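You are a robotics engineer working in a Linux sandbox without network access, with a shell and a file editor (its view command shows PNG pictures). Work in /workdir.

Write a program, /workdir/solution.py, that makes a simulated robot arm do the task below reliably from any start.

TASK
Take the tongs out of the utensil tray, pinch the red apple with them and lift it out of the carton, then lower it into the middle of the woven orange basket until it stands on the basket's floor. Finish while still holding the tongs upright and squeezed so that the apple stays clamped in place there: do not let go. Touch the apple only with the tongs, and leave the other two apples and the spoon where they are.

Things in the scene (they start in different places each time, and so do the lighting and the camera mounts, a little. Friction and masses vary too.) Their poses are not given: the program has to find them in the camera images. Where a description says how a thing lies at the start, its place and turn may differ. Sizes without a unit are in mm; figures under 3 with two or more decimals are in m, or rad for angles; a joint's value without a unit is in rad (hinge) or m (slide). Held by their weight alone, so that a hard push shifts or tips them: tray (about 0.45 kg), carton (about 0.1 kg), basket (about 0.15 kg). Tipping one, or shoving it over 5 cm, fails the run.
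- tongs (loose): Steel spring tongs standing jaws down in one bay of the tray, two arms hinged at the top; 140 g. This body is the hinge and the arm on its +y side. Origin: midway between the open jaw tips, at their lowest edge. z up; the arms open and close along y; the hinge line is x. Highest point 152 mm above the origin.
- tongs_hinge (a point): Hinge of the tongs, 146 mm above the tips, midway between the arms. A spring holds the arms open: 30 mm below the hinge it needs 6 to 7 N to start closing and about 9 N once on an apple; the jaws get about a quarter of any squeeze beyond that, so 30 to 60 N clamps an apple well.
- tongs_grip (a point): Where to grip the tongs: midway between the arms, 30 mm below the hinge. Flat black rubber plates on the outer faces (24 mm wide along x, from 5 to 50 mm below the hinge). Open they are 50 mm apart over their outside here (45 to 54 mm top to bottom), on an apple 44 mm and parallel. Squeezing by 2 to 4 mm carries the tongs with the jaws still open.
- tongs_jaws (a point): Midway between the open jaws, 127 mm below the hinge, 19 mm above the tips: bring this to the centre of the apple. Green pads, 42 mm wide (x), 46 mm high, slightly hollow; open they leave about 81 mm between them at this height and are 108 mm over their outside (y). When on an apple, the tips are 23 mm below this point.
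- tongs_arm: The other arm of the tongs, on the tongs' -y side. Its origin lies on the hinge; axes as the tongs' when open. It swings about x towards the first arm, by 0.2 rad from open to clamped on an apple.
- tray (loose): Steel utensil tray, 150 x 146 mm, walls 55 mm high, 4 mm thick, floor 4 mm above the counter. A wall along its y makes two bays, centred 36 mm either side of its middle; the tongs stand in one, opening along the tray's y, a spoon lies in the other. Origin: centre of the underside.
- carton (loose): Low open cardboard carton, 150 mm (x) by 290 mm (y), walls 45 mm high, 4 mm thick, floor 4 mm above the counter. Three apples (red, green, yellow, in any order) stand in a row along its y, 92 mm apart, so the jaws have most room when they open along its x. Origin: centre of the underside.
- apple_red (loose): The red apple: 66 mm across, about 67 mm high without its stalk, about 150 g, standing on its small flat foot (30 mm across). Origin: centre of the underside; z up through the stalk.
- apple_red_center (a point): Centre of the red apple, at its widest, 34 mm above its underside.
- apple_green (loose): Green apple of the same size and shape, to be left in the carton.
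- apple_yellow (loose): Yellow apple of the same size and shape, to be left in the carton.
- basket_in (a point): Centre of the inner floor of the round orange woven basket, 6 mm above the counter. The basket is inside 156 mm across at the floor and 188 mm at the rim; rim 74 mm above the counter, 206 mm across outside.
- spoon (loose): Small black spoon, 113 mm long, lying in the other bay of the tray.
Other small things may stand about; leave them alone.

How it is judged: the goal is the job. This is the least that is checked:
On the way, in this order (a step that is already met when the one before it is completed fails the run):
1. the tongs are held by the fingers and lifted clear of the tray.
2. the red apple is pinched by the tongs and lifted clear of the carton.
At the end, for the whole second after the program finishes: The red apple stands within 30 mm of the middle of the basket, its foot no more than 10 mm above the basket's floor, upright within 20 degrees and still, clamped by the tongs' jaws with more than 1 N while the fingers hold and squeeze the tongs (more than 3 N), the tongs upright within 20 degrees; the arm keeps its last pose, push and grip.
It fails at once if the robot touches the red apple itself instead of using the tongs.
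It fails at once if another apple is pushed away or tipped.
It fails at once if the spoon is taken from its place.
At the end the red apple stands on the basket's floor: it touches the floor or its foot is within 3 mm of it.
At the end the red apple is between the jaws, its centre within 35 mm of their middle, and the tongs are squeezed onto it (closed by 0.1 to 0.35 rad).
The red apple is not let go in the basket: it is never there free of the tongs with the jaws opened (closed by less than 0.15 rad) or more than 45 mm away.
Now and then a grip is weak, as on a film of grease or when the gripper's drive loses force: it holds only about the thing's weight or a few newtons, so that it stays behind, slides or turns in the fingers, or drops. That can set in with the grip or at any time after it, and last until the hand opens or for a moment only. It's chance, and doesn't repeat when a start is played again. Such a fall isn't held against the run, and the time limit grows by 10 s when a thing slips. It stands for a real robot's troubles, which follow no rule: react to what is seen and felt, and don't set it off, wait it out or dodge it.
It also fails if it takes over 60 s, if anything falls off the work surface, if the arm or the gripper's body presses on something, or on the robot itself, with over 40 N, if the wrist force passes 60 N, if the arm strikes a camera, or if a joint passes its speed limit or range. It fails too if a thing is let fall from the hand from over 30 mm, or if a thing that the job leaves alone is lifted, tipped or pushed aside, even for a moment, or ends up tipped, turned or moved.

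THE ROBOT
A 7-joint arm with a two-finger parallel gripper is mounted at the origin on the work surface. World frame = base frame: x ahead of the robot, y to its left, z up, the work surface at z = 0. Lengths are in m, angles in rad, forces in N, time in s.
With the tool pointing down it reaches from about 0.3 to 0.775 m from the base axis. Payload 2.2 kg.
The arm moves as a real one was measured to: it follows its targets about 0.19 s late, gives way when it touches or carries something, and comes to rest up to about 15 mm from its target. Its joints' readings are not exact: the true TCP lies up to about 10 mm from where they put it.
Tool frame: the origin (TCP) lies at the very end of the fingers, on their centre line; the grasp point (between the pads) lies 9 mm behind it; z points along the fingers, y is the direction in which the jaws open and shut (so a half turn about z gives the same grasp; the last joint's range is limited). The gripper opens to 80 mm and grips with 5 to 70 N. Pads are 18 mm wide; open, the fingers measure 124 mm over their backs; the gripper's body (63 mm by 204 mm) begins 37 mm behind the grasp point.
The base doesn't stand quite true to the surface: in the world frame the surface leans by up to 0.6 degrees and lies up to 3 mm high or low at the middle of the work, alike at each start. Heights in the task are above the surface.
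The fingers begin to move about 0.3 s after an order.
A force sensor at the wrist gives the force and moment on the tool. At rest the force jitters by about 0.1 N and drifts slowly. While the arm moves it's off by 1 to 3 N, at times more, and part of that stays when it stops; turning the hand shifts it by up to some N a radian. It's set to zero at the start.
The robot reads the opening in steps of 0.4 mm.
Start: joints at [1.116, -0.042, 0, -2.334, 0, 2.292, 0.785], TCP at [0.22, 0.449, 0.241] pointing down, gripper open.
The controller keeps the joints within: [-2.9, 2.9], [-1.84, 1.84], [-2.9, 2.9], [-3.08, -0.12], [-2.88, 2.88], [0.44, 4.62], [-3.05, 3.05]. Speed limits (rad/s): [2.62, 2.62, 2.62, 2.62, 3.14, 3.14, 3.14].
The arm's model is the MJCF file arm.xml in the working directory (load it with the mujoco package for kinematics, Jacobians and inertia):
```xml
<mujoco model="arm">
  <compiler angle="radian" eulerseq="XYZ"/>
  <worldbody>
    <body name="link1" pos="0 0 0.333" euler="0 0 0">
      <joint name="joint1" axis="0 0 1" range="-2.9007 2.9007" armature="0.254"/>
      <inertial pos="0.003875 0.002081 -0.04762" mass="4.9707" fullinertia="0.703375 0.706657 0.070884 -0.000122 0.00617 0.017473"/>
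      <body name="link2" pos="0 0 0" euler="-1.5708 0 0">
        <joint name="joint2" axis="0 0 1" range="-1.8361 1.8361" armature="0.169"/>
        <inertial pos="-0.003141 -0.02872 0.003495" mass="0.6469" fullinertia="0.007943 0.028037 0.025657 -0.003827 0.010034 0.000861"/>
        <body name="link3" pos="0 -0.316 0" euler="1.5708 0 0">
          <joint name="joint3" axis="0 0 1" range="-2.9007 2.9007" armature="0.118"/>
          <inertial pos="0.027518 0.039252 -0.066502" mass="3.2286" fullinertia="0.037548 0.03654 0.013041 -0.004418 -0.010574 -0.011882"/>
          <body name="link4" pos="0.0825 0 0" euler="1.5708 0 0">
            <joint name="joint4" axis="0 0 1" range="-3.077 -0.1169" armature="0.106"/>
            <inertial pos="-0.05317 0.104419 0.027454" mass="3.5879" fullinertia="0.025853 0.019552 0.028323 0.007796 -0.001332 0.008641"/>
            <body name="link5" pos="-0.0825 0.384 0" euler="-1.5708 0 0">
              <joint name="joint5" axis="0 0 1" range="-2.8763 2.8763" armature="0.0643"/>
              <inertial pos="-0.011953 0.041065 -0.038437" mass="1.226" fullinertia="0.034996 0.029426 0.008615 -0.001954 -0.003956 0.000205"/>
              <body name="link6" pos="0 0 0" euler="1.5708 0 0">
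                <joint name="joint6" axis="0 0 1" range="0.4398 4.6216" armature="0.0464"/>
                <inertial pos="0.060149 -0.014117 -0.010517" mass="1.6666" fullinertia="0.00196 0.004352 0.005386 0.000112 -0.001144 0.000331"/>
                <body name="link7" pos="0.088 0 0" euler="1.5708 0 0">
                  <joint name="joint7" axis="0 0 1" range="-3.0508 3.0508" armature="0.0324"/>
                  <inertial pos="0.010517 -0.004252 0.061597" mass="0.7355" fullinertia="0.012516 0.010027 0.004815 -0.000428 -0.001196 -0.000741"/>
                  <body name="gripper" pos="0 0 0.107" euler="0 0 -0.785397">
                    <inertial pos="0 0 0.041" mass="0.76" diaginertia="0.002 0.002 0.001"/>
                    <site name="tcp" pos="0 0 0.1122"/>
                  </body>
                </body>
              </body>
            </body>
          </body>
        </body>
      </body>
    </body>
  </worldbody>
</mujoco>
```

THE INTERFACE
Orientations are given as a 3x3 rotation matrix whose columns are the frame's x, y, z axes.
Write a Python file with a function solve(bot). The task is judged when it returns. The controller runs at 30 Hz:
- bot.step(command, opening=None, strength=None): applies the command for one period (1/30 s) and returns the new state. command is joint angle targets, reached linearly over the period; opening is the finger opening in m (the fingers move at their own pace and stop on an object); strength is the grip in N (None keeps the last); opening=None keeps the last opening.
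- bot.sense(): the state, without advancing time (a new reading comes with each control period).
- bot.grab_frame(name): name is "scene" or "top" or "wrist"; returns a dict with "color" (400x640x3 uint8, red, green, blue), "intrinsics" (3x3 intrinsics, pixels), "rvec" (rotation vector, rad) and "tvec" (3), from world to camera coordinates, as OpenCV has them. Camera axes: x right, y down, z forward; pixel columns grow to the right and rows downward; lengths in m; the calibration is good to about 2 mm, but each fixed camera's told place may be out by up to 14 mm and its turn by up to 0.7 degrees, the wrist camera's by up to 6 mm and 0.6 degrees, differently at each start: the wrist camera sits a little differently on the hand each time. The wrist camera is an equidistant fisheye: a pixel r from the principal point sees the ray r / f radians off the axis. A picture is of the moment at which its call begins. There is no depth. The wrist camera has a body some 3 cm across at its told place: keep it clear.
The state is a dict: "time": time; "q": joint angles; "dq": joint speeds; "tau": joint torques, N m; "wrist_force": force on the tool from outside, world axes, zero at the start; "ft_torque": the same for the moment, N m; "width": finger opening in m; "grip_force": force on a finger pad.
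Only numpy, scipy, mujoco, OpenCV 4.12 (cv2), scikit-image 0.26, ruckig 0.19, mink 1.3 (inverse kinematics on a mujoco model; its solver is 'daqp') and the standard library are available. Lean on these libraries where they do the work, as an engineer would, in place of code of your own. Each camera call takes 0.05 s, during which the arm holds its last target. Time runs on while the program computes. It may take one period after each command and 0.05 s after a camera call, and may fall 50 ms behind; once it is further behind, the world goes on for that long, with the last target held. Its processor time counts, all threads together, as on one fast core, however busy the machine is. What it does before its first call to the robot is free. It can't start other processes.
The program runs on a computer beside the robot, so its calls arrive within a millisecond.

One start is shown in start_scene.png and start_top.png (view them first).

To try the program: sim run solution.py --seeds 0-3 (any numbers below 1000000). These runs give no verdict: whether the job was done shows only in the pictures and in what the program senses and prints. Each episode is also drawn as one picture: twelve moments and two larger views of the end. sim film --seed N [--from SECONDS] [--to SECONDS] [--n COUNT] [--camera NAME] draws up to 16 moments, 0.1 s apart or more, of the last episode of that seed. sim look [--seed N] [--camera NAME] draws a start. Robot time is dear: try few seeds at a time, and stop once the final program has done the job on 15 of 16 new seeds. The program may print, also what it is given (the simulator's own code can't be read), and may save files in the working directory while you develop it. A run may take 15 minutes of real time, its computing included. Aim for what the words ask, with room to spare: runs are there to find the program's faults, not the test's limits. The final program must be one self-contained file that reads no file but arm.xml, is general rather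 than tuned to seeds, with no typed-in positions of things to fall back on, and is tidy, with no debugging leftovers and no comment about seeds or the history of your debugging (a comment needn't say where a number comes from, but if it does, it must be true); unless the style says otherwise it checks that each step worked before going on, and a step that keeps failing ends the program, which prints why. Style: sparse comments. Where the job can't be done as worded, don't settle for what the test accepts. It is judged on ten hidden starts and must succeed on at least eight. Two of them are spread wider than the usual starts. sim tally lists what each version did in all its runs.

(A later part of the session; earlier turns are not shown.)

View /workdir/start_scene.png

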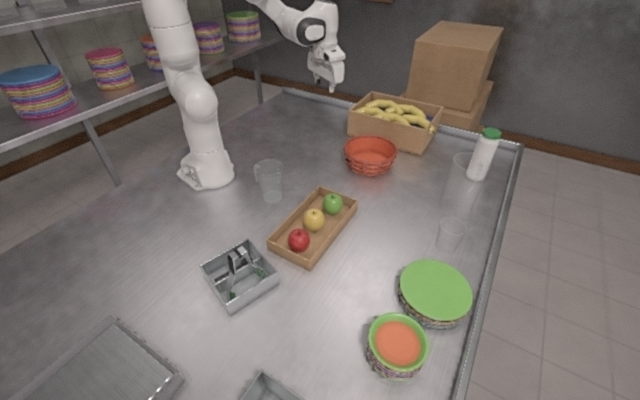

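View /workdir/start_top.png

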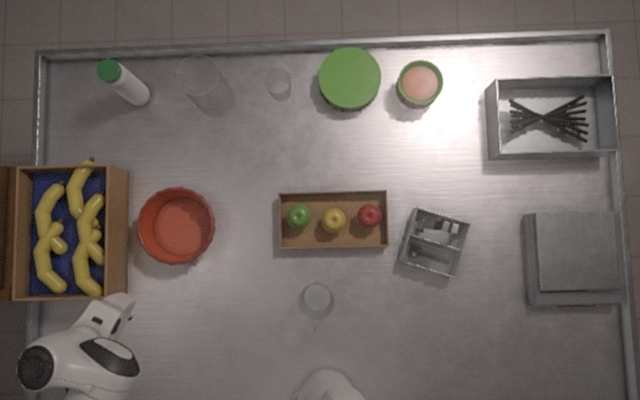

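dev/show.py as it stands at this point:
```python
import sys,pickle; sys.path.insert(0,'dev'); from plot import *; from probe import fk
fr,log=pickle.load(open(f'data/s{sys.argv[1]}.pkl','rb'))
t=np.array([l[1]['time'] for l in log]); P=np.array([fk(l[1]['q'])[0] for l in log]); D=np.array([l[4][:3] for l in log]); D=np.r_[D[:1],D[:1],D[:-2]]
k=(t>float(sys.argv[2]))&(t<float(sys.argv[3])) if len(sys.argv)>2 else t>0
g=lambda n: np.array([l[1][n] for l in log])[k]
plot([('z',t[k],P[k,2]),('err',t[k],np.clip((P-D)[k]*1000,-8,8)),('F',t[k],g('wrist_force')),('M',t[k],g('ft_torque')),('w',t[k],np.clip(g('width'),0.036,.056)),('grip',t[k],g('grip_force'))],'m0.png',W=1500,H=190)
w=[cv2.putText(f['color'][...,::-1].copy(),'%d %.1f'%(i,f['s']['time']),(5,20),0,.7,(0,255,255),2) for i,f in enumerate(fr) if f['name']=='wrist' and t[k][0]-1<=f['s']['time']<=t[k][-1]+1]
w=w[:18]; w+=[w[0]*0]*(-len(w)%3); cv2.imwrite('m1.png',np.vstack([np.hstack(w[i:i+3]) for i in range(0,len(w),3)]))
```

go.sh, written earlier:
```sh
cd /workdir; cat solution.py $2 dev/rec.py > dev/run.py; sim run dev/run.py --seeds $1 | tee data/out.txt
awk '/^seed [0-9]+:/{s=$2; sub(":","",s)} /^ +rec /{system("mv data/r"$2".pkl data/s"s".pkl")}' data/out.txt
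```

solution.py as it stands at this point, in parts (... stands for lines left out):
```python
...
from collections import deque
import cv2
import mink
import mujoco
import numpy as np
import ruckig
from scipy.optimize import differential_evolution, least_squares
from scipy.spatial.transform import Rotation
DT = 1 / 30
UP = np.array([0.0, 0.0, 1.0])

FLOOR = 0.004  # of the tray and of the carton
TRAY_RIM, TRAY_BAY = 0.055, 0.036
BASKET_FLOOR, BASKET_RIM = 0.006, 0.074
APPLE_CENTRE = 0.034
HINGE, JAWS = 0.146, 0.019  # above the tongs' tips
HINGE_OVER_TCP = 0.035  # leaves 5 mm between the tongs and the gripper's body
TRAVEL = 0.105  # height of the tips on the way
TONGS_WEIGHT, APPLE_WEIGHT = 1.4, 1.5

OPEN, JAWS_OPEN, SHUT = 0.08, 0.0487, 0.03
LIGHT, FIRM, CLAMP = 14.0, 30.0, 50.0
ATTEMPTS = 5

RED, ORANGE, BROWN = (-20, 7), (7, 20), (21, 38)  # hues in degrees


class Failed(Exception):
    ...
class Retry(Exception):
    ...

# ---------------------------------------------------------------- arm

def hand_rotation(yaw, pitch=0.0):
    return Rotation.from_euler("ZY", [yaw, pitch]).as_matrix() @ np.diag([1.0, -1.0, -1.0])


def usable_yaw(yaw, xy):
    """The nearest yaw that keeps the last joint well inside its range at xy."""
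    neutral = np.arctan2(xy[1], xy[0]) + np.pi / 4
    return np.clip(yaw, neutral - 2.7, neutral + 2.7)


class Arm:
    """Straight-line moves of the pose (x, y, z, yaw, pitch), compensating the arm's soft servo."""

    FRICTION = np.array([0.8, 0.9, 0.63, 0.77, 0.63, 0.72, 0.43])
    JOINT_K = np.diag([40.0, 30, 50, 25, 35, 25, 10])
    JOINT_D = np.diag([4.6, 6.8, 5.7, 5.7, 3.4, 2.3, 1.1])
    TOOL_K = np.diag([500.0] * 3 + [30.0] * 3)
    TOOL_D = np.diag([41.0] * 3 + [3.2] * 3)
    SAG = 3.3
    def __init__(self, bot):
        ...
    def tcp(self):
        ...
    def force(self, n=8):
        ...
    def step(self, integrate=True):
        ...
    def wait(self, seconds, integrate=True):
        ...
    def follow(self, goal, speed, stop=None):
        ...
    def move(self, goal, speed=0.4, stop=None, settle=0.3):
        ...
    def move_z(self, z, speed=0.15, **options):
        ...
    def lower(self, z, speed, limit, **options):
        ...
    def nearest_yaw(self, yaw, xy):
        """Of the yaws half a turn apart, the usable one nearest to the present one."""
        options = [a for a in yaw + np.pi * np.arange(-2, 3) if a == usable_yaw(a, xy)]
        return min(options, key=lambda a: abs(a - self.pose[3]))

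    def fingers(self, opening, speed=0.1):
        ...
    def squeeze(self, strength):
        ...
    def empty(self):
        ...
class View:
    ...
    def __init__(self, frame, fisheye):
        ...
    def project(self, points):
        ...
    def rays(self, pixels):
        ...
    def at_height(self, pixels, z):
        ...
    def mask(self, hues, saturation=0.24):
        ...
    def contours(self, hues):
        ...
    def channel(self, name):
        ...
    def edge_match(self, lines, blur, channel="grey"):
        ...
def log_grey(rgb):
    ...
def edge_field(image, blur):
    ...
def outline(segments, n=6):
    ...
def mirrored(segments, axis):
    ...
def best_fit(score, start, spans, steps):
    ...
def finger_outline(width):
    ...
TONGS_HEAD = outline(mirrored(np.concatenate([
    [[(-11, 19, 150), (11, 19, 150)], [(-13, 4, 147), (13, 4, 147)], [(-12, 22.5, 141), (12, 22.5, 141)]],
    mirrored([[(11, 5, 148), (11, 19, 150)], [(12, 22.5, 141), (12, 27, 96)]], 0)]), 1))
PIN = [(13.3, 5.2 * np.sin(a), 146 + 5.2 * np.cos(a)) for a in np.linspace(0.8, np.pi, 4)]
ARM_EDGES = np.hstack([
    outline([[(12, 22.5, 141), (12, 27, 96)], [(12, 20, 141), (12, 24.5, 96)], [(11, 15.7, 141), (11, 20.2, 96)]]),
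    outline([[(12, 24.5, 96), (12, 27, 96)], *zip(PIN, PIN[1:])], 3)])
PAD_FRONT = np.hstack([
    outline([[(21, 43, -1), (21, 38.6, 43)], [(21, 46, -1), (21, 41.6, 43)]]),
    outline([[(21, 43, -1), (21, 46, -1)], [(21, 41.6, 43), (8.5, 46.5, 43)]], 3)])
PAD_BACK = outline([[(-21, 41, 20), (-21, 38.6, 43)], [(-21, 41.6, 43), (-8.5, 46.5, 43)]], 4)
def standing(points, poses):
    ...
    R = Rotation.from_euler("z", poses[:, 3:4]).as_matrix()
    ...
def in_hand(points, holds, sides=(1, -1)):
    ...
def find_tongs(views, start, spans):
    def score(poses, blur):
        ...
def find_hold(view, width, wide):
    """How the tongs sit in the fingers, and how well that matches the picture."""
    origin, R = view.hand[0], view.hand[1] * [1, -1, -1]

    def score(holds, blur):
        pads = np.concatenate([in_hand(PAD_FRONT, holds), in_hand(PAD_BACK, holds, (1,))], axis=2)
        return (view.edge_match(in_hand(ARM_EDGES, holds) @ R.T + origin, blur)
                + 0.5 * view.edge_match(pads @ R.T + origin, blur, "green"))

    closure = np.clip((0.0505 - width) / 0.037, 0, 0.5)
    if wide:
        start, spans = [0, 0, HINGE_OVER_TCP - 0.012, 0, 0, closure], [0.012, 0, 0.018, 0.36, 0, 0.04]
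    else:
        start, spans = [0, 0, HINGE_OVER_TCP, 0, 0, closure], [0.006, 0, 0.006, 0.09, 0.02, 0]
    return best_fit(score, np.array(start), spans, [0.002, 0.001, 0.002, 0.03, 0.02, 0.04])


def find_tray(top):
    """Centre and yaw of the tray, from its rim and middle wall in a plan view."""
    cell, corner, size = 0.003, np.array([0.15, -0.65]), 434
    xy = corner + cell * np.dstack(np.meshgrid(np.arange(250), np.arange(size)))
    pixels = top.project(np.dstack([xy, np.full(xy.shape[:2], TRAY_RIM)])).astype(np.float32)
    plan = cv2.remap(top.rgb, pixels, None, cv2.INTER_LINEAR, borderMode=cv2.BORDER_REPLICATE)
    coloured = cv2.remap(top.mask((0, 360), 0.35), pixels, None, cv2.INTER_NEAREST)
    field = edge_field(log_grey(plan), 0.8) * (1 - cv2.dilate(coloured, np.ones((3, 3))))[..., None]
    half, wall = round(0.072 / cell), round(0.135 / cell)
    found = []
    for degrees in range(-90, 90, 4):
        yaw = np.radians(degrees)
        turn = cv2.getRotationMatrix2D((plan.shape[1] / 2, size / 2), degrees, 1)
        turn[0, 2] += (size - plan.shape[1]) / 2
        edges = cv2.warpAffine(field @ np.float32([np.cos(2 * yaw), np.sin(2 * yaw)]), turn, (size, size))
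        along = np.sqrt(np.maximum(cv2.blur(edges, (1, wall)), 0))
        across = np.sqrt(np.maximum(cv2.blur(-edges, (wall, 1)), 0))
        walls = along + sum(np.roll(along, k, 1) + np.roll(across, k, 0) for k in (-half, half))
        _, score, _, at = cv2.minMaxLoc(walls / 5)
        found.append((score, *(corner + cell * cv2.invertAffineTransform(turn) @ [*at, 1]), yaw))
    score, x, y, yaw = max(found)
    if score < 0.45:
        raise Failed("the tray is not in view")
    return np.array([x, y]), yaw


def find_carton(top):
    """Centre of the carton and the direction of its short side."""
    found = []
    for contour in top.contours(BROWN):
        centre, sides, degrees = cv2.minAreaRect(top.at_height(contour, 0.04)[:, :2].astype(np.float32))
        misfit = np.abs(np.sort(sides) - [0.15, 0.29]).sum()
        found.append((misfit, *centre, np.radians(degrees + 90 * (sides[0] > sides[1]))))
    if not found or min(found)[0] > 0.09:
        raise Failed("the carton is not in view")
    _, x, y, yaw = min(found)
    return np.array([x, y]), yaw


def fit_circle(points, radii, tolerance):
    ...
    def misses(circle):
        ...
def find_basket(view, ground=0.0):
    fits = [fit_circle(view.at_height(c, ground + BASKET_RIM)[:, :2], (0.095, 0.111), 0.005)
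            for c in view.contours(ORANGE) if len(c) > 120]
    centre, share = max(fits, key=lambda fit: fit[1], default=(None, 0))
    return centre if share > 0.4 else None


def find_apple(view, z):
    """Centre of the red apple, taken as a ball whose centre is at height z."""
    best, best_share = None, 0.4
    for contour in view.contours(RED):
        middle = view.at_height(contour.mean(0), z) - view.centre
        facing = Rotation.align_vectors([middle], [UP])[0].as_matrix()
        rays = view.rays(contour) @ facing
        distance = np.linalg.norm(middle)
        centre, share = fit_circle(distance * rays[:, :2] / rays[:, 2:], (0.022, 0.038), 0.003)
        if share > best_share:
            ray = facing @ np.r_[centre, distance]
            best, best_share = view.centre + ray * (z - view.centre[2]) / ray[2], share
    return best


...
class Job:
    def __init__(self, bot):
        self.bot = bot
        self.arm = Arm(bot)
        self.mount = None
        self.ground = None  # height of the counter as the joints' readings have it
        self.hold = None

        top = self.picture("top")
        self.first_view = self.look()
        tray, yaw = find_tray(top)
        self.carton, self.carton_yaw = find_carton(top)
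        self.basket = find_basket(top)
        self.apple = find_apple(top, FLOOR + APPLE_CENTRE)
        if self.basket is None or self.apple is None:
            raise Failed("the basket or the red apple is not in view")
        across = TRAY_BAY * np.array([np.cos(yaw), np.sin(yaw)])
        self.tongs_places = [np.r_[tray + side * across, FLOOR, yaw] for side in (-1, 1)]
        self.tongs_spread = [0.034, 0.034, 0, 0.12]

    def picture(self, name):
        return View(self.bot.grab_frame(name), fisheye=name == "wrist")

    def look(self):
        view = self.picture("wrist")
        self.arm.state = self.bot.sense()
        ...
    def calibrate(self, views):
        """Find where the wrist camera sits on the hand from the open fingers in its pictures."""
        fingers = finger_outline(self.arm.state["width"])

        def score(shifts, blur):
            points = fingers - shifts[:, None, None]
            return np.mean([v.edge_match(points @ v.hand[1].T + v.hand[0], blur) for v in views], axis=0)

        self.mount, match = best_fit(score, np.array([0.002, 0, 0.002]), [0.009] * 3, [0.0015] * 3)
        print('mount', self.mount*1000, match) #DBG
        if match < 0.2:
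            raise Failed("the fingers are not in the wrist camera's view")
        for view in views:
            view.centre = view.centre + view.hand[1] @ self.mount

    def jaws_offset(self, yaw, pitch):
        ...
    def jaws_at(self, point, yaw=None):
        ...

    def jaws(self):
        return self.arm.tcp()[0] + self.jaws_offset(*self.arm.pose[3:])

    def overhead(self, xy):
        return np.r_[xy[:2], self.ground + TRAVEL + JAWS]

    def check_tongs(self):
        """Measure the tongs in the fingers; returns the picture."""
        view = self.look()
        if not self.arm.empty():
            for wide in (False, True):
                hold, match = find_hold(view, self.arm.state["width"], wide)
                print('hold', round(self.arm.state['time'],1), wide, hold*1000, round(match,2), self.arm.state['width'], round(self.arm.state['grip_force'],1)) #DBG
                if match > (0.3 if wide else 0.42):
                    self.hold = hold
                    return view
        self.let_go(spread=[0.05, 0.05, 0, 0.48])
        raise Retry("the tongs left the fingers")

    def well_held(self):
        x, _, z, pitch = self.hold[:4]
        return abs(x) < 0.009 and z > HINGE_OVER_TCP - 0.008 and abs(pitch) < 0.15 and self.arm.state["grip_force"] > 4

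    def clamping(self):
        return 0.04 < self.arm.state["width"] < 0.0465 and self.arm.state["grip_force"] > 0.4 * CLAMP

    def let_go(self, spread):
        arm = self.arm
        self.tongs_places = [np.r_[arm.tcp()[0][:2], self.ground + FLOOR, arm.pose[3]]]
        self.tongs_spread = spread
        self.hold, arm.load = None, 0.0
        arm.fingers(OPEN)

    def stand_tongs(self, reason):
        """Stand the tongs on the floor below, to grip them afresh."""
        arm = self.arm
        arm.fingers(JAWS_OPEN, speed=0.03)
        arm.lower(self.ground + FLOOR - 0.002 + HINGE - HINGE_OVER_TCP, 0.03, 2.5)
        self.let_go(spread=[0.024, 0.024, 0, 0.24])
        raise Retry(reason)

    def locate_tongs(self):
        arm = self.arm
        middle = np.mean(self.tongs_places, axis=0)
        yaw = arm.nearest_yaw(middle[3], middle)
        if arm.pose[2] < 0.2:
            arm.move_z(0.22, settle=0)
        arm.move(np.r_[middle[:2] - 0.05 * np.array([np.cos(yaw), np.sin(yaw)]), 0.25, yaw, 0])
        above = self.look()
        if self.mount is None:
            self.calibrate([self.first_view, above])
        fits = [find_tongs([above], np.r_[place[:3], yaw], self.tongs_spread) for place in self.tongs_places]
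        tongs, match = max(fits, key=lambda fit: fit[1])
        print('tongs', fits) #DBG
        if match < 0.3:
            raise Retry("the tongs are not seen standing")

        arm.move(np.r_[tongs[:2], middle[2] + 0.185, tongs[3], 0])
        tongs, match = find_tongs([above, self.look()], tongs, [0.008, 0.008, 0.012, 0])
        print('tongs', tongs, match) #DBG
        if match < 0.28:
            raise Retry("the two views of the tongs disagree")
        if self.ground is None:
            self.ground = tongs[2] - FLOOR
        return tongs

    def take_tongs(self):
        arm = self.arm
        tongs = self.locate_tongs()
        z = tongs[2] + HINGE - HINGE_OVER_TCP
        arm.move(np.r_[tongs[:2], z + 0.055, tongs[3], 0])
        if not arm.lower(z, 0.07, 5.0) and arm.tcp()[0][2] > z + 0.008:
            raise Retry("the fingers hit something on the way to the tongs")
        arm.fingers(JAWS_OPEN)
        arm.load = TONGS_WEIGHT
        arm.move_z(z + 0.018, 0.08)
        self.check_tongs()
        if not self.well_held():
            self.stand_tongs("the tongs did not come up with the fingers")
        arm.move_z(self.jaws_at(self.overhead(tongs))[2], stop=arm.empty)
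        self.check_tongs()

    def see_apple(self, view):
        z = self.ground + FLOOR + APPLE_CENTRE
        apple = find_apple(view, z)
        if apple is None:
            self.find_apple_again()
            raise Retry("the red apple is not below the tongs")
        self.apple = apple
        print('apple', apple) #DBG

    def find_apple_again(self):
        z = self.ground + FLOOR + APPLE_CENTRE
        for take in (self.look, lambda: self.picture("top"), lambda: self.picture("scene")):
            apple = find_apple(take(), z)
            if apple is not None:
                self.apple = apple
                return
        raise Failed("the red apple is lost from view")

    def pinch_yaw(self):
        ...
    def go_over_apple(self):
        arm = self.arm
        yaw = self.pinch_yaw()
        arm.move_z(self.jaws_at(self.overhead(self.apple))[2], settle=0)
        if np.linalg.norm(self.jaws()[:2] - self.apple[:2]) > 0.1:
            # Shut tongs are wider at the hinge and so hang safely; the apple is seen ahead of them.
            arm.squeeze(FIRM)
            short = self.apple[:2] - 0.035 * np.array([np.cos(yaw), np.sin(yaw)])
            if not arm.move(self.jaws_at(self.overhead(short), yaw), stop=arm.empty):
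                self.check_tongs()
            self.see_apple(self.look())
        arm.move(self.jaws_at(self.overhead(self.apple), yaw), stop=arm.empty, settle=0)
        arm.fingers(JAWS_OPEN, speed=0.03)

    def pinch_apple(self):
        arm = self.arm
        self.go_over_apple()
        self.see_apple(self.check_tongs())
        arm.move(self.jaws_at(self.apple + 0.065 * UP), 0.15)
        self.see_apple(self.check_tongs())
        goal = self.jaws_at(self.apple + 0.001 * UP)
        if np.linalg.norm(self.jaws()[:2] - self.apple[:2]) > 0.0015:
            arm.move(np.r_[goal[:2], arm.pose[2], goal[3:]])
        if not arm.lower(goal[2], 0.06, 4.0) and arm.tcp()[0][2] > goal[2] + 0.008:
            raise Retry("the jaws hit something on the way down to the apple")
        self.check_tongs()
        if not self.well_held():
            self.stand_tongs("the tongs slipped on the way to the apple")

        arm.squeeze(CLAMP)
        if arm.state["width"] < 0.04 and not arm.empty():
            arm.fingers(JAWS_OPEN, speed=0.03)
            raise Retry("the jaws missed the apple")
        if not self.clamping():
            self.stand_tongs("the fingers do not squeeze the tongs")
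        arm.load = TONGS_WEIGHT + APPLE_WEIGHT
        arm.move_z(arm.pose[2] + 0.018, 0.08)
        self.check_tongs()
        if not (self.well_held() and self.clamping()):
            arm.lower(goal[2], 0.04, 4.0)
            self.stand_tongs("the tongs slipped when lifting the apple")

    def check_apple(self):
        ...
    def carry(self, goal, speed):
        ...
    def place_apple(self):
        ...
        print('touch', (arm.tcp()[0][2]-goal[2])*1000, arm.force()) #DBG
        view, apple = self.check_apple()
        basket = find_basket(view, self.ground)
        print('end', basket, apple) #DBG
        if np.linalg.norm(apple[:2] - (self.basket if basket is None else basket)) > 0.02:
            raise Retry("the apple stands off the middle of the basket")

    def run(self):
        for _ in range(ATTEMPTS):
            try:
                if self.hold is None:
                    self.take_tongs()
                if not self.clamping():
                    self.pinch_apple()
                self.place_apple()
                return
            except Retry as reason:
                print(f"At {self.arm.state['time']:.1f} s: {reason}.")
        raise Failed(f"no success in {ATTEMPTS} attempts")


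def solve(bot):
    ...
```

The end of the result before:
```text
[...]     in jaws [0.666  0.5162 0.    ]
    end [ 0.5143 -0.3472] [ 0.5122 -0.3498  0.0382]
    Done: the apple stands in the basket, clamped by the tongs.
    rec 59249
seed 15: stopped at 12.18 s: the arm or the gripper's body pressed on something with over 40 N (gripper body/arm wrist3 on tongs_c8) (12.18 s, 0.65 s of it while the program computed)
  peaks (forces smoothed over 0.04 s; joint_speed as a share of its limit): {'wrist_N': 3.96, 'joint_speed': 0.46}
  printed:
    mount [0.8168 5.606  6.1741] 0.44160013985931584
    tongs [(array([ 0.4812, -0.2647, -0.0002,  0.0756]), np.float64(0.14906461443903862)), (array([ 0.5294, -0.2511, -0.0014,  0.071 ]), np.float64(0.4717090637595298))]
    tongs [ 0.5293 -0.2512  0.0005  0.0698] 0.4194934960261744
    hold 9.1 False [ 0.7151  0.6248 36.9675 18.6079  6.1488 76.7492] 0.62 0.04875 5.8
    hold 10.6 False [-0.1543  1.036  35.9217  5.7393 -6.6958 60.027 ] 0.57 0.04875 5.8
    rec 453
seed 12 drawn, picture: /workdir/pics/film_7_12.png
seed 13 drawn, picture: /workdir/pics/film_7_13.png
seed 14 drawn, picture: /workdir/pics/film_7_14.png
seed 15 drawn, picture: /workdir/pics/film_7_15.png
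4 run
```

```bash
cd /workdir; cat > dev/gauge.py <<'E'

def solve(bot):
    j=Job(bot); arm=j.arm; t=j.locate_tongs()
    a=j.look(); arm.move(arm.pose+[0,0,0,np.pi,0],settle=.6); b=j.look()
    def f(v):
        return best_fit(lambda p,bl:v.edge_match(standing(TONGS_HEAD,np.c_[p[:,:2],p[:,0]*0+t[2],p[:,2]]),bl),t[[0,1,3]],[.014,.014,0],[.002,.002,.03])
    A,B=f(a),f(b); print(A,B,'half diff in hand frame',Rotation.from_euler('z',-t[3]).apply(np.r_[(A[0]-B[0])[:2]/2,0])*1000)
    print('joint',find_tongs([a,b],t,[.008,.008,.01,0]))
    m=(A[0]+B[0])/2; z=t[2]+HINGE-HINGE_OVER_TCP
    arm.move(np.r_[m[:2],arm.pose[2:]]); arm.move_z(z+.006,.07,settle=.5)
    print(arm.lower(z-.014,.008,1.5,settle=.4),'touch below nominal mm',(z-arm.tcp()[0][2])*1000,arm.force()); j.look()
E
cat solution.py dev/gauge.py > dev/g.py; sim run dev/g.py --seeds 12-13
```

```text
seed 12: ran (13.98 s, 0.43 s of it while the program computed)
  peaks (forces smoothed over 0.04 s; joint_speed as a share of its limit): {'wrist_N': 1.55, 'joint_speed': 0.39}
  printed:
    mount [3.89297041e-03 7.52034460e-01 5.96785040e+00] 0.48967425871650627
    tongs [(array([ 0.55731086,  0.33574871,  0.00229666, -0.40827617]), np.float64(0.5953793192464742)), (array([ 0.59418385,  0.34710218,  0.00941613, -0.43416846]), np.float64(0.17553006475944244))]
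    tongs [ 0.55768736  0.33553985  0.00582904 -0.41412078] 0.5341568079885795
    (array([ 0.55741458,  0.33557684, -0.40725493]), np.float64(0.5141301865064798)) (array([ 0.5561005,  0.3358182, -0.4164029]), np.float64(0.42382631231744905)) half diff in hand frame [0.6500597  0.15390515 0.        ]
    joint (array([ 0.55664121,  0.33584652,  0.00480505, -0.41731803]), np.float64(0.46524353650423705))
    False touch below nominal mm 4.476734675798275 [ 0.94439554 -0.98925754  1.58206056]
seed 13: ran (14.02 s, 0.5 s of it while the program computed)
  peaks (forces smoothed over 0.04 s; joint_speed as a share of its limit): {'wrist_N': 2.05, 'joint_speed': 0.39}
  printed:
    mount [ 2.52911348 -2.40220007  4.96314425] 0.47238027483650047
    tongs [(array([ 0.4768938 ,  0.29623201,  0.00148344, -0.32835751]), np.float64(0.5161967516735257)), (array([ 0.51869531,  0.31327258, -0.00143517, -0.30294149]), np.float64(0.17437258938112993))]
    tongs [ 0.47777702  0.29621625  0.00414403 -0.32880982] 0.4510407940332525
    (array([ 0.47614403,  0.29731234, -0.31810801]), np.float64(0.42387624266691953)) (array([ 0.47631752,  0.29736872, -0.34105916]), np.float64(0.44853058337087165)) half diff in hand frame [-0.07299516 -0.05468962  0.        ]
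    joint (array([ 0.47629525,  0.29725068,  0.00389737, -0.33303323]), np.float64(0.4330134892594795))
    False touch below nominal mm 3.563565957792947 [ 1.77803655 -2.45163402  2.02688694]
seed 12 drawn, picture: /workdir/pics/film_9_12.png
seed 13 drawn, picture: /workdir/pics/film_9_13.png
2 run
```

```bash
cd /workdir; python - <<'E'
s=open('solution.py').read()
def rep(a,b):
    global s
    assert a in s,a
    s=s.replace(a,b)
rep("HINGE_OVER_TCP = 0.035  # leaves 5 mm","HINGE_OVER_TCP = 0.033  # leaves 7 mm")
rep("OPEN, JAWS_OPEN, SHUT = 0.08, 0.0487, 0.03","OPEN, JAWS_OPEN = 0.08, 0.0483\nSHUT = 0.0412  # any narrower and the empty tongs rise against the gripper's body\nON_APPLE = 0.0422, 0.0465")
rep('return 0.04 < self.arm.state["width"] < 0.0465 and','return ON_APPLE[0] < self.arm.state["width"] < ON_APPLE[1] and')
rep('arm.state["width"] < 0.04 and','arm.state["width"] < ON_APPLE[0] and')
rep("np.array([0.002, 0, 0.002])","np.array([0.002, 0, 0.003])")
rep("Shut tongs are wider at the hinge and so hang safely;","Squeezed, the tongs are widest at the top and hang safely;")
open('solution.py','w').write(s)
E
cat > dev/brief.sh <<'E'
grep -vE "^ +(tongs \[\(|apple|in jaws|rec|printed)|drawn" data/out.txt | sed 's/peaks (.*limit)//' | awk '/^ +hold/{split($0,a,"]"); split(a[2],b," "); h=h" "b[1] ($3=="True"?"W":""); next} {if(h!=""&&/Done|Stopped|At |^seed/){print "    matches"h; h=""} print}'
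E
bash dev/go.sh 13-18 >/dev/null; bash dev/brief.sh; grep hold data/out.txt | head -20;  python dev/show.py 15
```

View /workdir/m0.png

```text
seed 13: ran (29.09 s, 1.32 s of it while the program computed)
  : {'wrist_N': 4.65, 'joint_speed': 0.54}
    mount [ 2.5592 -2.3437  4.8579] 0.4723990517701928
    tongs [ 0.4778  0.2961  0.0047 -0.3359] 0.44773062602214486
    basket [ 0.5195 -0.3835] [ 0.5314 -0.3632]
    touch -0.19312979100891137 [-1.4204  0.5981  3.381 ]
    end [ 0.5194 -0.3819] [ 0.5187 -0.3838  0.0405]
    matches 0.61 0.59 0.71 0.74 0.64 0.67 0.71 0.65 0.54
    Done: the apple stands in the basket, clamped by the tongs.
seed 14: ran (27.72 s, 1.45 s of it while the program computed)
  : {'wrist_N': 4.25, 'joint_speed': 0.4}
    mount [ 5.1507 -1.0688  3.7177] 0.448451065630343
    tongs [0.5565 0.2618 0.0055 0.5029] 0.4740686562016364
    basket [ 0.5132 -0.3485] [ 0.5157 -0.3261]
    touch -2.286705118679455 [-0.4046  0.8223  1.4979]
    end [ 0.5143 -0.347 ] [ 0.5104 -0.3509  0.0381]
    matches 0.63 0.65 0.65 0.65 0.56 0.58 0.6 0.47 0.43
    Done: the apple stands in the basket, clamped by the tongs.
seed 15: ran (29.07 s, 1.38 s of it while the program computed)
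  : {'wrist_N': 4.54, 'joint_speed': 0.59}
    mount [0.863  5.6805 6.1402] 0.4380002623961101
    tongs [ 0.5295 -0.2513  0.0006  0.066 ] 0.4236747450252185
    basket [0.463 0.358] [0.4521 0.3668]
    touch 2.3698340000840314 [-1.5894 -3.4837  3.8188]
    end [0.4617 0.3589] [0.4635 0.3578 0.0387]
    matches 0.65 0.59 0.6 0.64 0.59 0.63 0.62 0.51 0.48
    Done: the apple stands in the basket, clamped by the tongs.
seed 16: ran (28.97 s, 1.43 s of it while the program computed)
  : {'wrist_N': 4.49, 'joint_speed': 0.3}
    mount [5.2856 1.5465 5.8457] 0.42075272794514074
    tongs [ 0.44    0.3644  0.0056 -0.3369] 0.44533175388532853
    basket [ 0.5287 -0.3667] [ 0.5215 -0.3595]
    touch 0.5729484198429002 [-2.7878  4.7966  2.816 ]
    end [ 0.5294 -0.3678] [ 0.528  -0.3641  0.0403]
    matches 0.59 0.58 0.65 0.65 0.62 0.62 0.64 0.55 0.44
    Done: the apple stands in the basket, clamped by the tongs.
seed 17: ran (30.17 s, 1.33 s of it while the program computed)
  : {'wrist_N': 4.52, 'joint_speed': 0.5}
    mount [-1.3681  1.7562  5.8192] 0.4388008736290694
    tongs [ 0.4358 -0.4091  0.0012 -0.1266] 0.4379346940388771
    basket [0.5701 0.3146] [0.5461 0.3282]
    touch 3.0980105283619217 [-0.9856 -0.4323  2.8159]
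    end [0.5684 0.3157] [0.5676 0.3129 0.0389]
    matches 0.69 0.69 0.72 0.74 0.6 0.64 0.7 0.69 0.5
    Done: the apple stands in the basket, clamped by the tongs.
seed 18: ran (28.5 s, 1.43 s of it while the program computed)
  : {'wrist_N': 4.02, 'joint_speed': 0.28}
    mount [ 5.4108 -0.161   6.9184] 0.4553351686419067
    tongs [ 0.5607  0.3884  0.0064 -0.2089] 0.46355205293670876
    basket [ 0.5504 -0.2958] [ 0.5548 -0.2701]
    touch -2.8074411704461233 [ 2.0517 -0.0075  2.7765]
    end [ 0.5503 -0.2965] [ 0.5499 -0.2946  0.0407]
    matches 0.7 0.71 0.71 0.7 0.62 0.56 0.69 0.51 0.48
    Done: the apple stands in the basket, clamped by the tongs.
6 run
    hold 8.2 False [ -4.7367   0.3324  32.5003 -21.2916  -3.0216  55.2347] 0.61 0.04836 6.3
    hold 9.7 False [ -5.5551   0.4948  31.9497 -26.4921  -3.3105  50.8844] 0.59 0.04836 6.3
    hold 14.8 False [ -4.3778   0.3134  32.8945 -21.8102  -1.7094  59.9511] 0.71 0.04836 6.3
    hold 15.9 False [ -4.8802   0.3307  32.8063 -26.645   -1.4669  59.6812] 0.74 0.04836 6.3
    hold 18.2 False [ -4.8383   0.3618  32.7977 -24.5376  -0.7755  54.3677] 0.64 0.04836 6.3
    hold 20.3 False [ -5.2711   0.4938  33.9071 -21.5     -1.0176 185.6693] 0.67 0.04329 50.0
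    hold 21.8 False [ -4.9048   0.4333  34.0998 -18.9011  -2.5566 189.6586] 0.71 0.04329 50.0
    hold 24.1 False [ -4.7426   0.3483  34.0023 -14.4922  -0.7377 185.2186] 0.65 0.04329 50.0
    hold 27.6 False [ -4.9134   0.3562  34.0311 -13.806   -0.0897 184.3977] 0.54 0.04329 50.0
    hold 8.0 False [ -3.1855   0.5944  31.1401 -17.8107  -6.5463  51.9536] 0.63 0.04836 6.4
    hold 9.5 False [ -3.0831   0.6046  31.2853 -18.5205  -8.723   51.3791] 0.65 0.04836 6.4
    hold 14.3 False [ -2.8982   0.6688  31.5092 -14.1217  -9.7754  48.4096] 0.65 0.04836 6.4
    hold 15.4 False [ -3.0441   0.6266  31.2763 -11.5784  -8.2651  45.8901] 0.65 0.04836 6.4
    hold 17.3 False [ -3.7221   0.8723  30.974  -18.1444 -10.2009  42.5193] 0.56 0.04836 6.4
    hold 19.4 False [ -3.403    0.457   32.6789 -17.1172  -7.352  184.7273] 0.58 0.04329 50.0
    hold 20.9 False [ -3.5725   0.6537  32.4423 -10.8746  -8.997  179.2527] 0.6 0.04329 50.0
    hold 22.7 False [ -2.4662   0.2367  33.5643  -6.5945  -0.1754 203.0947] 0.47 0.04329 50.0
    hold 26.2 False [ -3.4183   0.6751  32.4487 -13.2759  -7.2062 185.4989] 0.43 0.04329 49.9
    hold 9.1 False [ 0.2628  0.7253 34.4499 12.6065  1.7972 78.9577] 0.65 0.04836 6.2
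    hold 10.6 False [ 0.0701  0.941  34.0712  6.6956 -7.4047 65.1252] 0.59 0.04836 6.2
```

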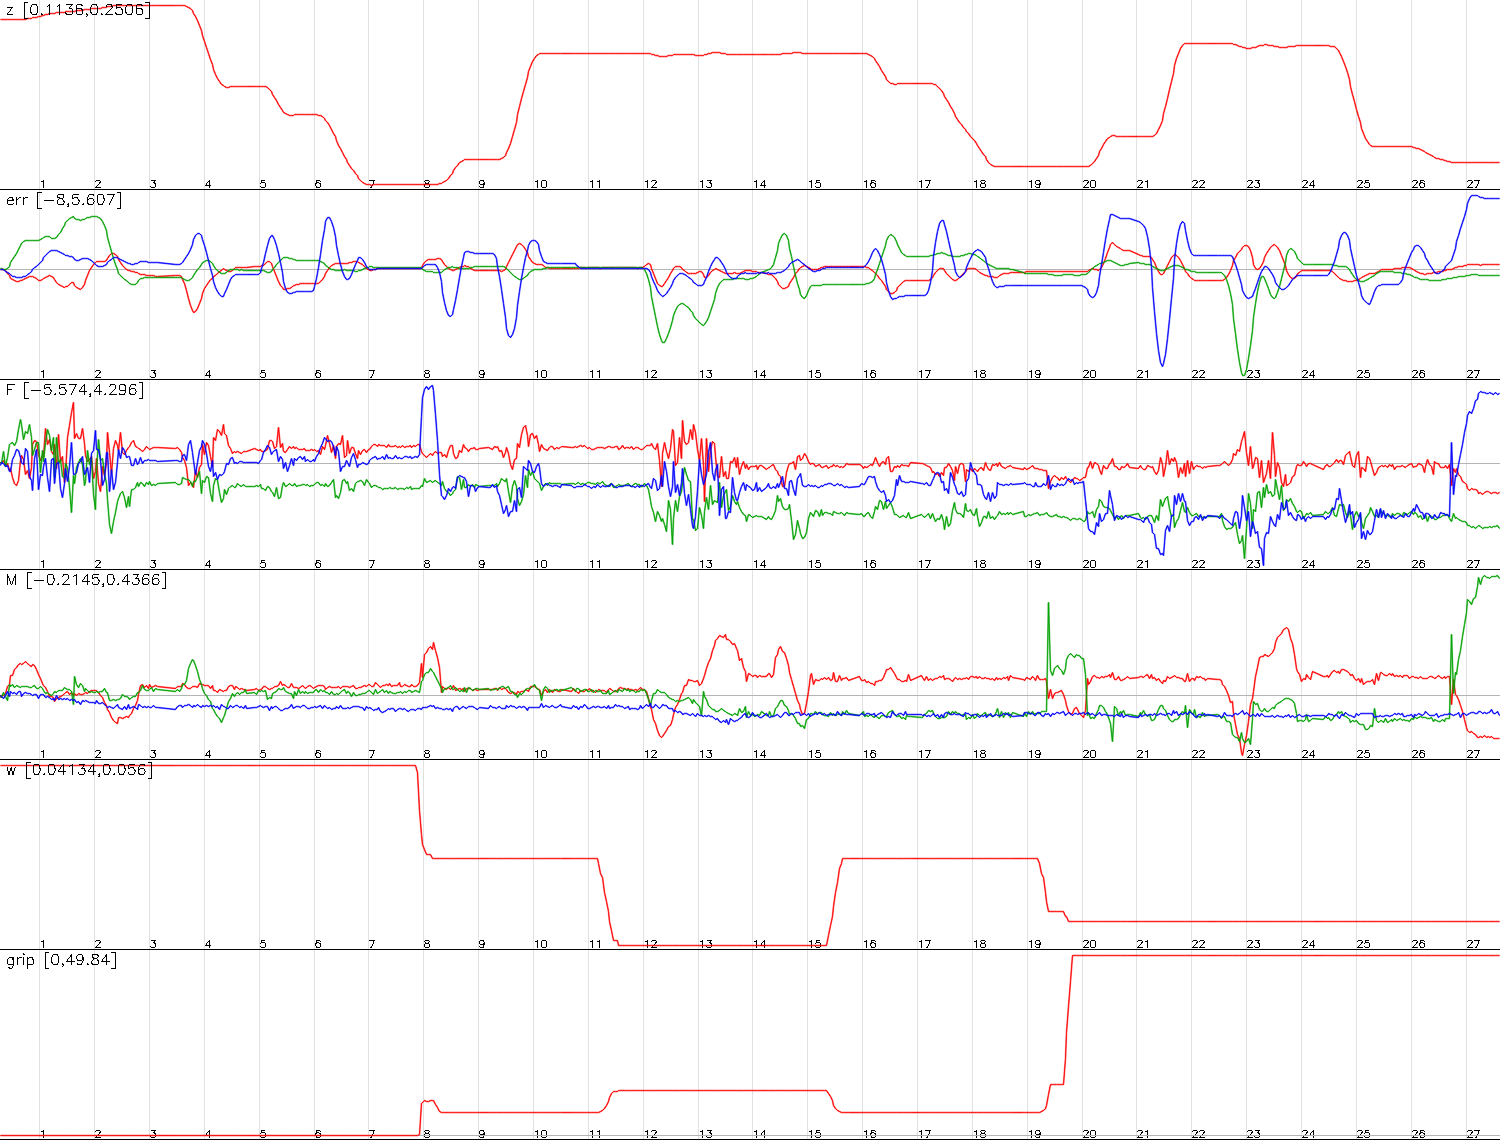

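```bash
cd /workdir; python - <<'E'
s=open('solution.py').read()
def rep(a,b):
    global s
    assert a in s,a
    s=s.replace(a,b)
def between(a,b,new):
    global s
    i=s.index(a); j=s.index(b,i) if b else len(s); s=s[:i]+new+s[j:]
rep("np.array([0.002, 0, 0.003])","np.array([0.003, 0, 0.004])")
rep("start, spans = [0, 0, HINGE_OVER_TCP, 0, 0, closure], [0.006, 0, 0.006, 0.09, 0.02, 0]","start, spans = [-0.002, 0, HINGE_OVER_TCP - 0.01, 0, 0, closure], [0.006, 0, 0.014, 0.06, 0.02, 0]")
rep('''def find_tray(top):
    """Centre and yaw of the tray, from its rim and middle wall in a plan view."""''','''def find_trays(top):
    """Likely poses (x, y, yaw) of the tray, best first, from its rim and middle wall in a plan view."""''')
between("    score, x, y, yaw = max(found)","def find_carton",'''    trays = []
    for score, x, y, yaw in sorted(found, reverse=True):
        known = any(np.hypot(x - a, y - b) < 0.04 and abs(np.sin(yaw - c)) < 0.4 for a, b, c in trays)
        if score > 0.35 and 0.25 < np.hypot(x, y) < 0.8 and not known:
            trays.append((x, y, yaw))
    return trays


''')
rep('''def find_apple(view, z):''','''def find_apple(view, z, near=None):''')
rep('''        facing = Rotation''','''        if near is not None and np.linalg.norm(view.centre + middle - near) > 0.06:
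            continue
        facing = Rotation''')
rep("        tray, yaw = find_tray(top)\n","        self.trays = find_trays(top)\n")
between("        across = TRAY_BAY","    def picture",'''        self.next_tray()

    def next_tray(self):
        if not self.trays:
            raise Failed("no tray with tongs is in view")
        x, y, yaw = self.trays.pop(0)
        self.tongs_places = [np.array([x + bay * np.cos(yaw), y + bay * np.sin(yaw), FLOOR, yaw])
                             for bay in (-TRAY_BAY, TRAY_BAY)]
        self.tongs_spread = [0.034, 0.034, 0, 0.12]

''')
between("    def check_tongs","    def locate_tongs",'''    def check_tongs(self):
        """Measure the tongs in the fingers; returns the picture. An unclear picture keeps the last measure."""
        if self.arm.empty():
            self.let_go(spread=[0.05, 0.05, 0, 0.48])
            raise Retry("the tongs left the fingers")
        view = self.look()
        for wide, enough in ((False, 0.45), (True, 0.3)):
            hold, match = find_hold(view, self.arm.state["width"], wide)
            print('hold', round(self.arm.state['time'],1), wide, hold*1000, round(match,2), self.arm.state['width'], round(self.arm.state['grip_force'],1)) #DBG
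            if match > enough:
                self.hold = hold
                break
        return view

    def well_held(self):
        state = self.arm.state
        if self.hold is None or state["grip_force"] < 4 or state["width"] > JAWS_OPEN + 0.0012:
            return False
        x, _, z, pitch = self.hold[:4]
        return abs(x) < 0.011 and z > HINGE_OVER_TCP - 0.007 and abs(pitch) < 0.15

    def clamping(self):
        return ON_APPLE[0] < self.arm.state["width"] < ON_APPLE[1] and self.arm.state["grip_force"] > 0.4 * CLAMP

    def let_go(self, spread):
        arm = self.arm
        self.tongs_places = [np.r_[arm.tcp()[0][:2], self.ground + FLOOR, arm.pose[3]]]
        self.tongs_spread = spread
        self.hold, arm.load = None, 0.0
        arm.fingers(OPEN)

    def stand_tongs(self, reason):
        """Stand the tongs, and the apple if they hold it, on the floor below, to grip them afresh."""
        arm = self.arm
        floor = self.ground + FLOOR
        if self.hold is not None and self.jaws()[2] > floor + 0.055:
            arm.move(self.jaws_at(np.r_[self.jaws()[:2], floor + 0.045]), 0.15)
        lowest = floor - 0.003 + HINGE - HINGE_OVER_TCP
        if arm.opening < JAWS_OPEN:
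            arm.lower(lowest + 0.012, 0.04, 2.5)
            arm.fingers(JAWS_OPEN, speed=0.03)
        arm.lower(lowest, 0.03, 2.5)
        self.let_go(spread=[0.024, 0.024, 0, 0.24])
        raise Retry(reason)

    def lift(self, z, speed, trouble):
        """Raise the hand; tongs that slip meanwhile are stood down again."""
        self.arm.move_z(z, speed, stop=self.arm.empty)
        self.check_tongs()
        if not self.well_held():
            self.stand_tongs(trouble)

''')
rep('''        if match < 0.3:
            raise Retry("the tongs are not seen standing")
''','''        if match < 0.3:
            if self.ground is None:
                self.next_tray()
            else:
                self.tongs_spread = [0.07, 0.07, 0, 0.6]
            raise Retry("the tongs are not seen standing")
''')
between("        arm.move_z(z + 0.018, 0.08)\n","    def see_apple",'''        self.lift(z + 0.016, 0.08, "the tongs did not come up with the fingers")
        self.lift(self.jaws_at(self.overhead(tongs))[2], 0.15, "the tongs slipped on the way up")

''')
rep('''        z = self.ground + FLOOR + APPLE_CENTRE
        apple = find_apple(view, z)
        if apple is None:
            self''','''        apple = find_apple(view, self.ground + FLOOR + APPLE_CENTRE, near=self.apple)
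        if apple is None:
            self''')
between("        arm.move_z(arm.pose[2] + 0.018, 0.08)","    def run(self)",'''        self.lift(arm.pose[2] + 0.016, 0.08, "the tongs slipped when lifting the apple")

    def check_apple(self):
        """Measure the tongs and the apple in them; returns the picture and the apple's centre."""
        view = self.check_tongs()
        jaws = self.jaws()
        apple = find_apple(view, jaws[2], near=jaws)
        print('in jaws', None if apple is None else (apple-jaws)*1000) #DBG
        if self.clamping():
            return view, jaws if apple is None else apple
        self.arm.load = TONGS_WEIGHT
        self.find_apple_again()
        if jaws[2] < self.ground + 0.065 and not self.well_held():
            self.stand_tongs("the fingers gave way")
        self.arm.fingers(JAWS_OPEN, speed=0.03)
        raise Retry("the apple left the jaws")

    def carry(self, goal, speed):
        """Move with the apple, stopping to look whenever the grip changes."""
        while not self.arm.move(goal, speed, stop=lambda: not self.clamping()):
            self.check_apple()

    def set_down(self, z):
        """Lower the apple until the floor, expected with the hand at z, carries it."""
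        arm = self.arm
        hanging = arm.force()[2]
        for _ in range(3):
            arm.lower(z - 0.018, 0.012, 2.5, settle=0.5)
            if arm.force()[2] - hanging > 2.0:
                return arm.tcp()[0][2] < z + 0.012
        return False

    def place_apple(self):
        arm = self.arm
        lifted = self.overhead(self.jaws()) + 0.008 * UP
        self.carry(self.jaws_at(lifted), 0.15)
        self.check_apple()
        if not self.well_held():
            self.stand_tongs("the tongs slipped with the apple in them")
        # With its long side across the reach, the hand keeps clear of what stands beyond the basket.
        yaw = arm.nearest_yaw(np.arctan2(self.basket[1], self.basket[0]), self.basket)
        self.carry(self.jaws_at(np.r_[self.basket, lifted[2]], yaw), 0.3)
        view, apple = self.check_apple()
        basket = find_basket(view, self.ground)
        print('basket', basket, self.basket) #DBG
        if basket is None:
            raise Retry("the basket is not seen below the apple")
        self.basket = basket

        goal = self.jaws_at(np.r_[basket, self.ground + BASKET_FLOOR + APPLE_CENTRE] - (apple - self.jaws()))
        self.carry(goal + [0, 0, 0.015, 0, 0], 0.15)
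        arm.wait(0.2)
        standing_on_floor = self.set_down(goal[2])
        print('touch', (arm.tcp()[0][2]-goal[2])*1000, arm.force()) #DBG
        view, apple = self.check_apple()
        basket = find_basket(view, self.ground)
        print('end', basket, apple) #DBG
        if not standing_on_floor:
            raise Retry("the basket's floor was not felt where it should be")
        if np.linalg.norm(apple[:2] - (self.basket if basket is None else basket)) > 0.02:
            raise Retry("the apple stands off the middle of the basket")
        arm.wait(0.2, integrate=False)
        if not self.clamping():
            self.check_apple()

''')
between("def usable_yaw","class Arm:","")
rep('''        """Of the yaws half a turn apart, the usable one nearest to the present one."""
        options = [a for a in yaw + np.pi * np.arange(-2, 3) if a == usable_yaw(a, xy)]''','''        """Of the yaws half a turn apart, the nearest that keeps the last joint well inside its range at xy."""
        neutral = np.arctan2(xy[1], xy[0]) + np.pi / 4
        options = [a for a in yaw + np.pi * np.arange(-2, 3) if abs(a - neutral) < 2.6]''')
open('solution.py','w').write(s)
E
cat > dev/fault.py <<'E'

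_s0=solve
def solve(bot):
    class F:
        on=False; done=False; t0=None; o=OPEN
        def sense(s): return s.fake(bot.sense())
        def grab_frame(s,n): return bot.grab_frame(n)
        def fake(s,r):
            if s.on and KIND=='loose' and r['width']>.052 : r=dict(r,width=FW if FW else s.o,grip_force=FG)
            return r
        def step(s,c,o=None,st=None):
            r=bot.sense(); s.o=o
            if s.t0 is None and TRIG(r,o,st): s.t0=r['time']
            if not s.done and s.t0 is not None and r['time']>s.t0+DELAY:
                if not s.on: print('FAULT',r['time'])
                s.on=True
                if o>.06 or r['time']>s.t0+DELAY+DUR: s.on=False; s.done=True
            if s.on:
                if KIND=='loose': o=.056
                else: st=5
            return s.fake(bot.step(c,o,st))
    _s0(F())
E
t(){ (echo; echo "$2"; cat dev/fault.py) > dev/f.py; bash dev/go.sh $1 dev/f.py >/dev/null; grep -vE "^ +(tongs \[\(|in jaws|rec|printed)" data/out.txt; }
t 19 "KIND='loose'; FW=.0483; FG=5.; DELAY=0; DUR=99; TRIG=lambda r,o,st: o<.05"
t 20 "KIND='drive'; DELAY=2.9; DUR=99; TRIG=lambda r,o,st: r['grip_force']>45"
t 21 "KIND='loose'; FW=0; FG=0.; DELAY=1.2; DUR=99; TRIG=lambda r,o,st: r['grip_force']>45"
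```

```text
seed 19: ran (39.66 s, 1.57 s of it while the program computed)
  peaks (forces smoothed over 0.04 s; joint_speed as a share of its limit): {'wrist_N': 4.23, 'joint_speed': 0.52}
    mount [3.9876 3.5768 2.6905] 0.446081695539741
    tongs [ 0.4468  0.2426  0.0011 -0.3351] 0.3822626602053503
    FAULT 6.9
    hold 8.3 False [-3.2978 -1.0447 16.4169 -2.3602 12.2935  2.7979] 0.58 0.0483 5.0
    At 10.4 s: the tongs did not come up with the fingers.
    tongs [ 0.4464  0.2417  0.0016 -0.3363] 0.38772008569316035
    hold 18.3 False [ -4.3919   0.0024  35.2966 -19.8918   4.2228  66.7895] 0.62 0.04836 6.0
    hold 19.8 False [ -5.29     0.4548  34.5606 -26.3703  -0.9588  62.2313] 0.59 0.04836 6.0
    apple [0.6192 0.0832 0.0351]
    hold 25.0 False [ -4.4796   0.2147  35.3161 -18.531    2.4357  62.8837] 0.63 0.04836 6.0
    apple [0.6197 0.0826 0.0351]
    hold 26.1 False [ -4.2338   0.1739  35.4691 -17.6251   3.4871  65.1333] 0.65 0.04836 6.0
    apple [0.6191 0.0828 0.0351]
    hold 27.9 False [ -4.249    0.1411  35.565  -14.6665   5.33    66.084 ] 0.63 0.04836 6.0
    hold 30.0 False [ -4.1665   0.0022  36.7299 -11.9644   6.3513 187.5115] 0.6 0.04329 50.0
    hold 31.5 False [ -4.5004   0.2177  36.7183 -12.7095   3.7501 184.8221] 0.61 0.04329 50.0
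    hold 33.9 False [ -5.0258   0.1739  35.9572 -13.4035   2.149  179.4006] 0.49 0.04329 50.0
    basket [ 0.5149 -0.2247] [ 0.5307 -0.1996]
    touch -2.3772132423842685 [-1.7293  0.7953  2.6646]
    hold 38.0 False [ -4.5435   0.1797  36.5356 -18.5505   2.4831 186.5123] 0.48 0.04329 50.0
    end [ 0.5154 -0.2245] [ 0.5161 -0.2256  0.0353]
    Done: the apple stands in the basket, clamped by the tongs.
seed 19 drawn, picture: /workdir/pics/film_16_19.png
1 run
seed 20: ran (57.53 s, 2.7 s of it while the program computed)
  peaks (forces smoothed over 0.04 s; joint_speed as a share of its limit): {'wrist_N': 18.17, 'joint_speed': 0.64}
    mount [1.9489 0.0362 4.7725] 0.44724816610654805
    tongs [ 0.3611  0.424   0.0048 -0.0011] 0.4251039397118802
    hold 7.9 False [ -3.5428   0.3684  32.5028 -14.9883   5.3204  59.8487] 0.59 0.04836 6.2
    hold 9.4 False [ -3.5457   0.351   32.5564 -16.0039   4.5899  58.5165] 0.63 0.04836 6.2
    apple [0.597  0.0313 0.0388]
    hold 14.5 False [-3.0923  0.2508 33.1021 -7.1614  7.2482 56.2099] 0.56 0.04836 6.2
    apple [0.5969 0.0301 0.0388]
    hold 15.6 False [-2.9949  0.3834 33.143  -9.0798  6.8991 56.9011] 0.57 0.04836 6.2
    apple [0.5969 0.0294 0.0388]
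    hold 17.5 False [ -3.1607   0.2252  33.0669 -10.7326   8.5972  56.6932] 0.51 0.04836 6.2
    hold 19.5 False [ -2.821    0.0293  35.1815  -7.0621  10.4452 189.3896] 0.52 0.04329 49.9
    hold 21.0 False [ -3.4091   0.3244  34.3285  -3.6108   8.1283 183.9298] 0.54 0.04329 49.9
    FAULT 21.425
    hold 22.7 False [ -3.2733  -0.0496  32.3065 -22.6457   8.0337  -5.07  ] 0.54 0.0507 4.9
    At 23.4 s: the apple left the jaws.
    apple [0.5551 0.0174 0.0388]
    hold 27.8 False [ -3.535    0.2724  32.2555 -21.2773   5.9848  -9.9284] 0.5 0.0507 4.9
    apple [0.5551 0.017  0.0388]
    hold 29.0 False [ -3.8351   0.4607  31.5712 -21.853    4.1129 -13.2661] 0.57 0.0507 4.9
    apple [0.5551 0.0174 0.0388]
    hold 30.8 False [ -3.3194   0.353   32.1515 -17.5631   5.8268  -9.8047] 0.53 0.0507 4.9
    At 32.9 s: the tongs slipped on the way to the apple.
    tongs [ 0.5481  0.0163 -0.0027  1.3911] 0.4770589752018628
    hold 40.9 False [  3.1025   2.445   36.5533  13.4628 -50.7219  70.7672] 0.55 0.04836 7.0
    hold 42.5 False [  2.8218   2.6066  36.6741   9.8312 -53.3699  73.2226] 0.55 0.04836 6.3
    hold 43.6 False [  2.5045   2.7242  36.1537   7.6657 -53.2271  70.7541] 0.56 0.04836 6.3
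    apple [0.5569 0.0158 0.0388]
    hold 44.7 False [  2.9671   2.5822  36.614   13.4287 -52.0223  71.4533] 0.57 0.04836 6.3
    apple [0.5565 0.0156 0.0388]
    At 46.4 s: the jaws hit something on the way down to the apple.
    hold 48.2 False [ 2.1077  0.4779 37.0123 11.1033  5.4744 62.5808] 0.54 0.04836 7.5
    apple [0.5568 0.0103 0.0388]
    hold 49.4 False [ 2.5142  0.268  37.473  15.3611  7.546  66.8092] 0.6 0.04836 7.5
    apple [0.5575 0.0104 0.0388]
    At 51.1 s: the jaws hit something on the way down to the apple.
    hold 52.9 False [ 2.3871 -0.6062 37.5324 16.2337 31.2019 67.2522] 0.54 0.04836 9.1
    apple [0.5575 0.0105 0.0388]
    hold 54.0 False [ 2.3001 -0.8244 37.3887 15.0775 32.9238 62.002 ] 0.57 0.04836 9.3
    apple [0.5575 0.0109 0.0388]
    At 56.2 s: the jaws hit something on the way down to the apple.
    Stopped: no success in 5 attempts.
seed 20 drawn, picture: /workdir/pics/film_17_20.png
1 run
seed 21: ran (47.08 s, 2.74 s of it while the program computed)
  peaks (forces smoothed over 0.04 s; joint_speed as a share of its limit): {'wrist_N': 4.41, 'joint_speed': 0.62}
    mount [0.5992 0.4827 3.5349] 0.44278367664728513
    tongs [ 0.4467 -0.2324  0.0017  2.5794] 0.3760864700182761
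    hold 9.0 False [-1.9622  0.5408 32.2843 -2.1376 -1.1793 53.4046] 0.66 0.04836 6.3
    hold 10.5 False [-2.1609  0.5696 32.2155 -7.039  -2.3134 52.901 ] 0.65 0.04836 6.3
    apple [ 0.6198 -0.0103  0.0357]
    hold 15.0 False [-2.136   0.737  32.2321 -3.0943 -4.418  52.0173] 0.67 0.04836 6.3
    apple [ 0.6204 -0.0105  0.0357]
    hold 16.1 False [-2.6693  0.7208 31.5262 -2.7767 -2.8395 47.4255] 0.67 0.04836 6.3
    apple [ 0.6196 -0.0102  0.0357]
    hold 17.9 False [-2.3155  0.7204 31.9027 -4.7797 -2.2996 44.1665] 0.58 0.04836 6.3
    hold 20.0 False [ -2.9534   0.8628  33.1064  -7.8643  -1.6564 171.841 ] 0.59 0.04329 50.0
    FAULT 20.2
    At 22.3 s: the tongs left the fingers.
    tongs [ 0.6274 -0.0073  0.0016  1.6886] 0.48893831662873233
    hold 29.5 False [  0.9066   1.1183  34.3091   7.7678 -15.8339  60.429 ] 0.57 0.04836 6.4
    hold 31.0 False [ -0.1073   1.3086  33.4262   1.0677 -16.6742  53.8573] 0.67 0.04836 6.0
    hold 32.4 False [ 1.7366  0.6238 35.5232 17.4672 -2.0917 77.9804] 0.65 0.04836 6.0
    apple [ 0.6212 -0.0099  0.0357]
    hold 33.5 False [ -0.0246   1.2157  33.679    3.5642 -14.886   56.675 ] 0.67 0.04836 6.0
    apple [ 0.6202 -0.0097  0.0357]
    hold 36.0 False [  0.0818   1.2501  33.5796  -1.3969 -11.4811  50.3426] 0.59 0.04836 6.0
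    hold 38.1 False [  0.0843   1.3811  35.5098   5.2862 -15.9793 180.9302] 0.59 0.04329 50.0
    hold 39.5 False [  1.4675   0.7948  36.63    18.362   -1.7162 200.4773] 0.61 0.04329 50.0
    hold 41.8 False [  0.421    0.9864  35.838   13.189  -10.6213 183.3431] 0.68 0.04329 50.0
    basket [0.4035 0.2858] [0.406  0.3036]
    touch 2.735509382951834 [-0.5287 -1.1601  0.9263]
    hold 45.4 False [  0.4127   1.2426  35.8017  10.5658 -14.3895 192.5446] 0.56 0.04329 50.0
    end [0.402  0.2874] [0.403  0.2853 0.0404]
    Done: the apple stands in the basket, clamped by the tongs.
seed 21 drawn, picture: /workdir/pics/film_18_21.png
1 run
```

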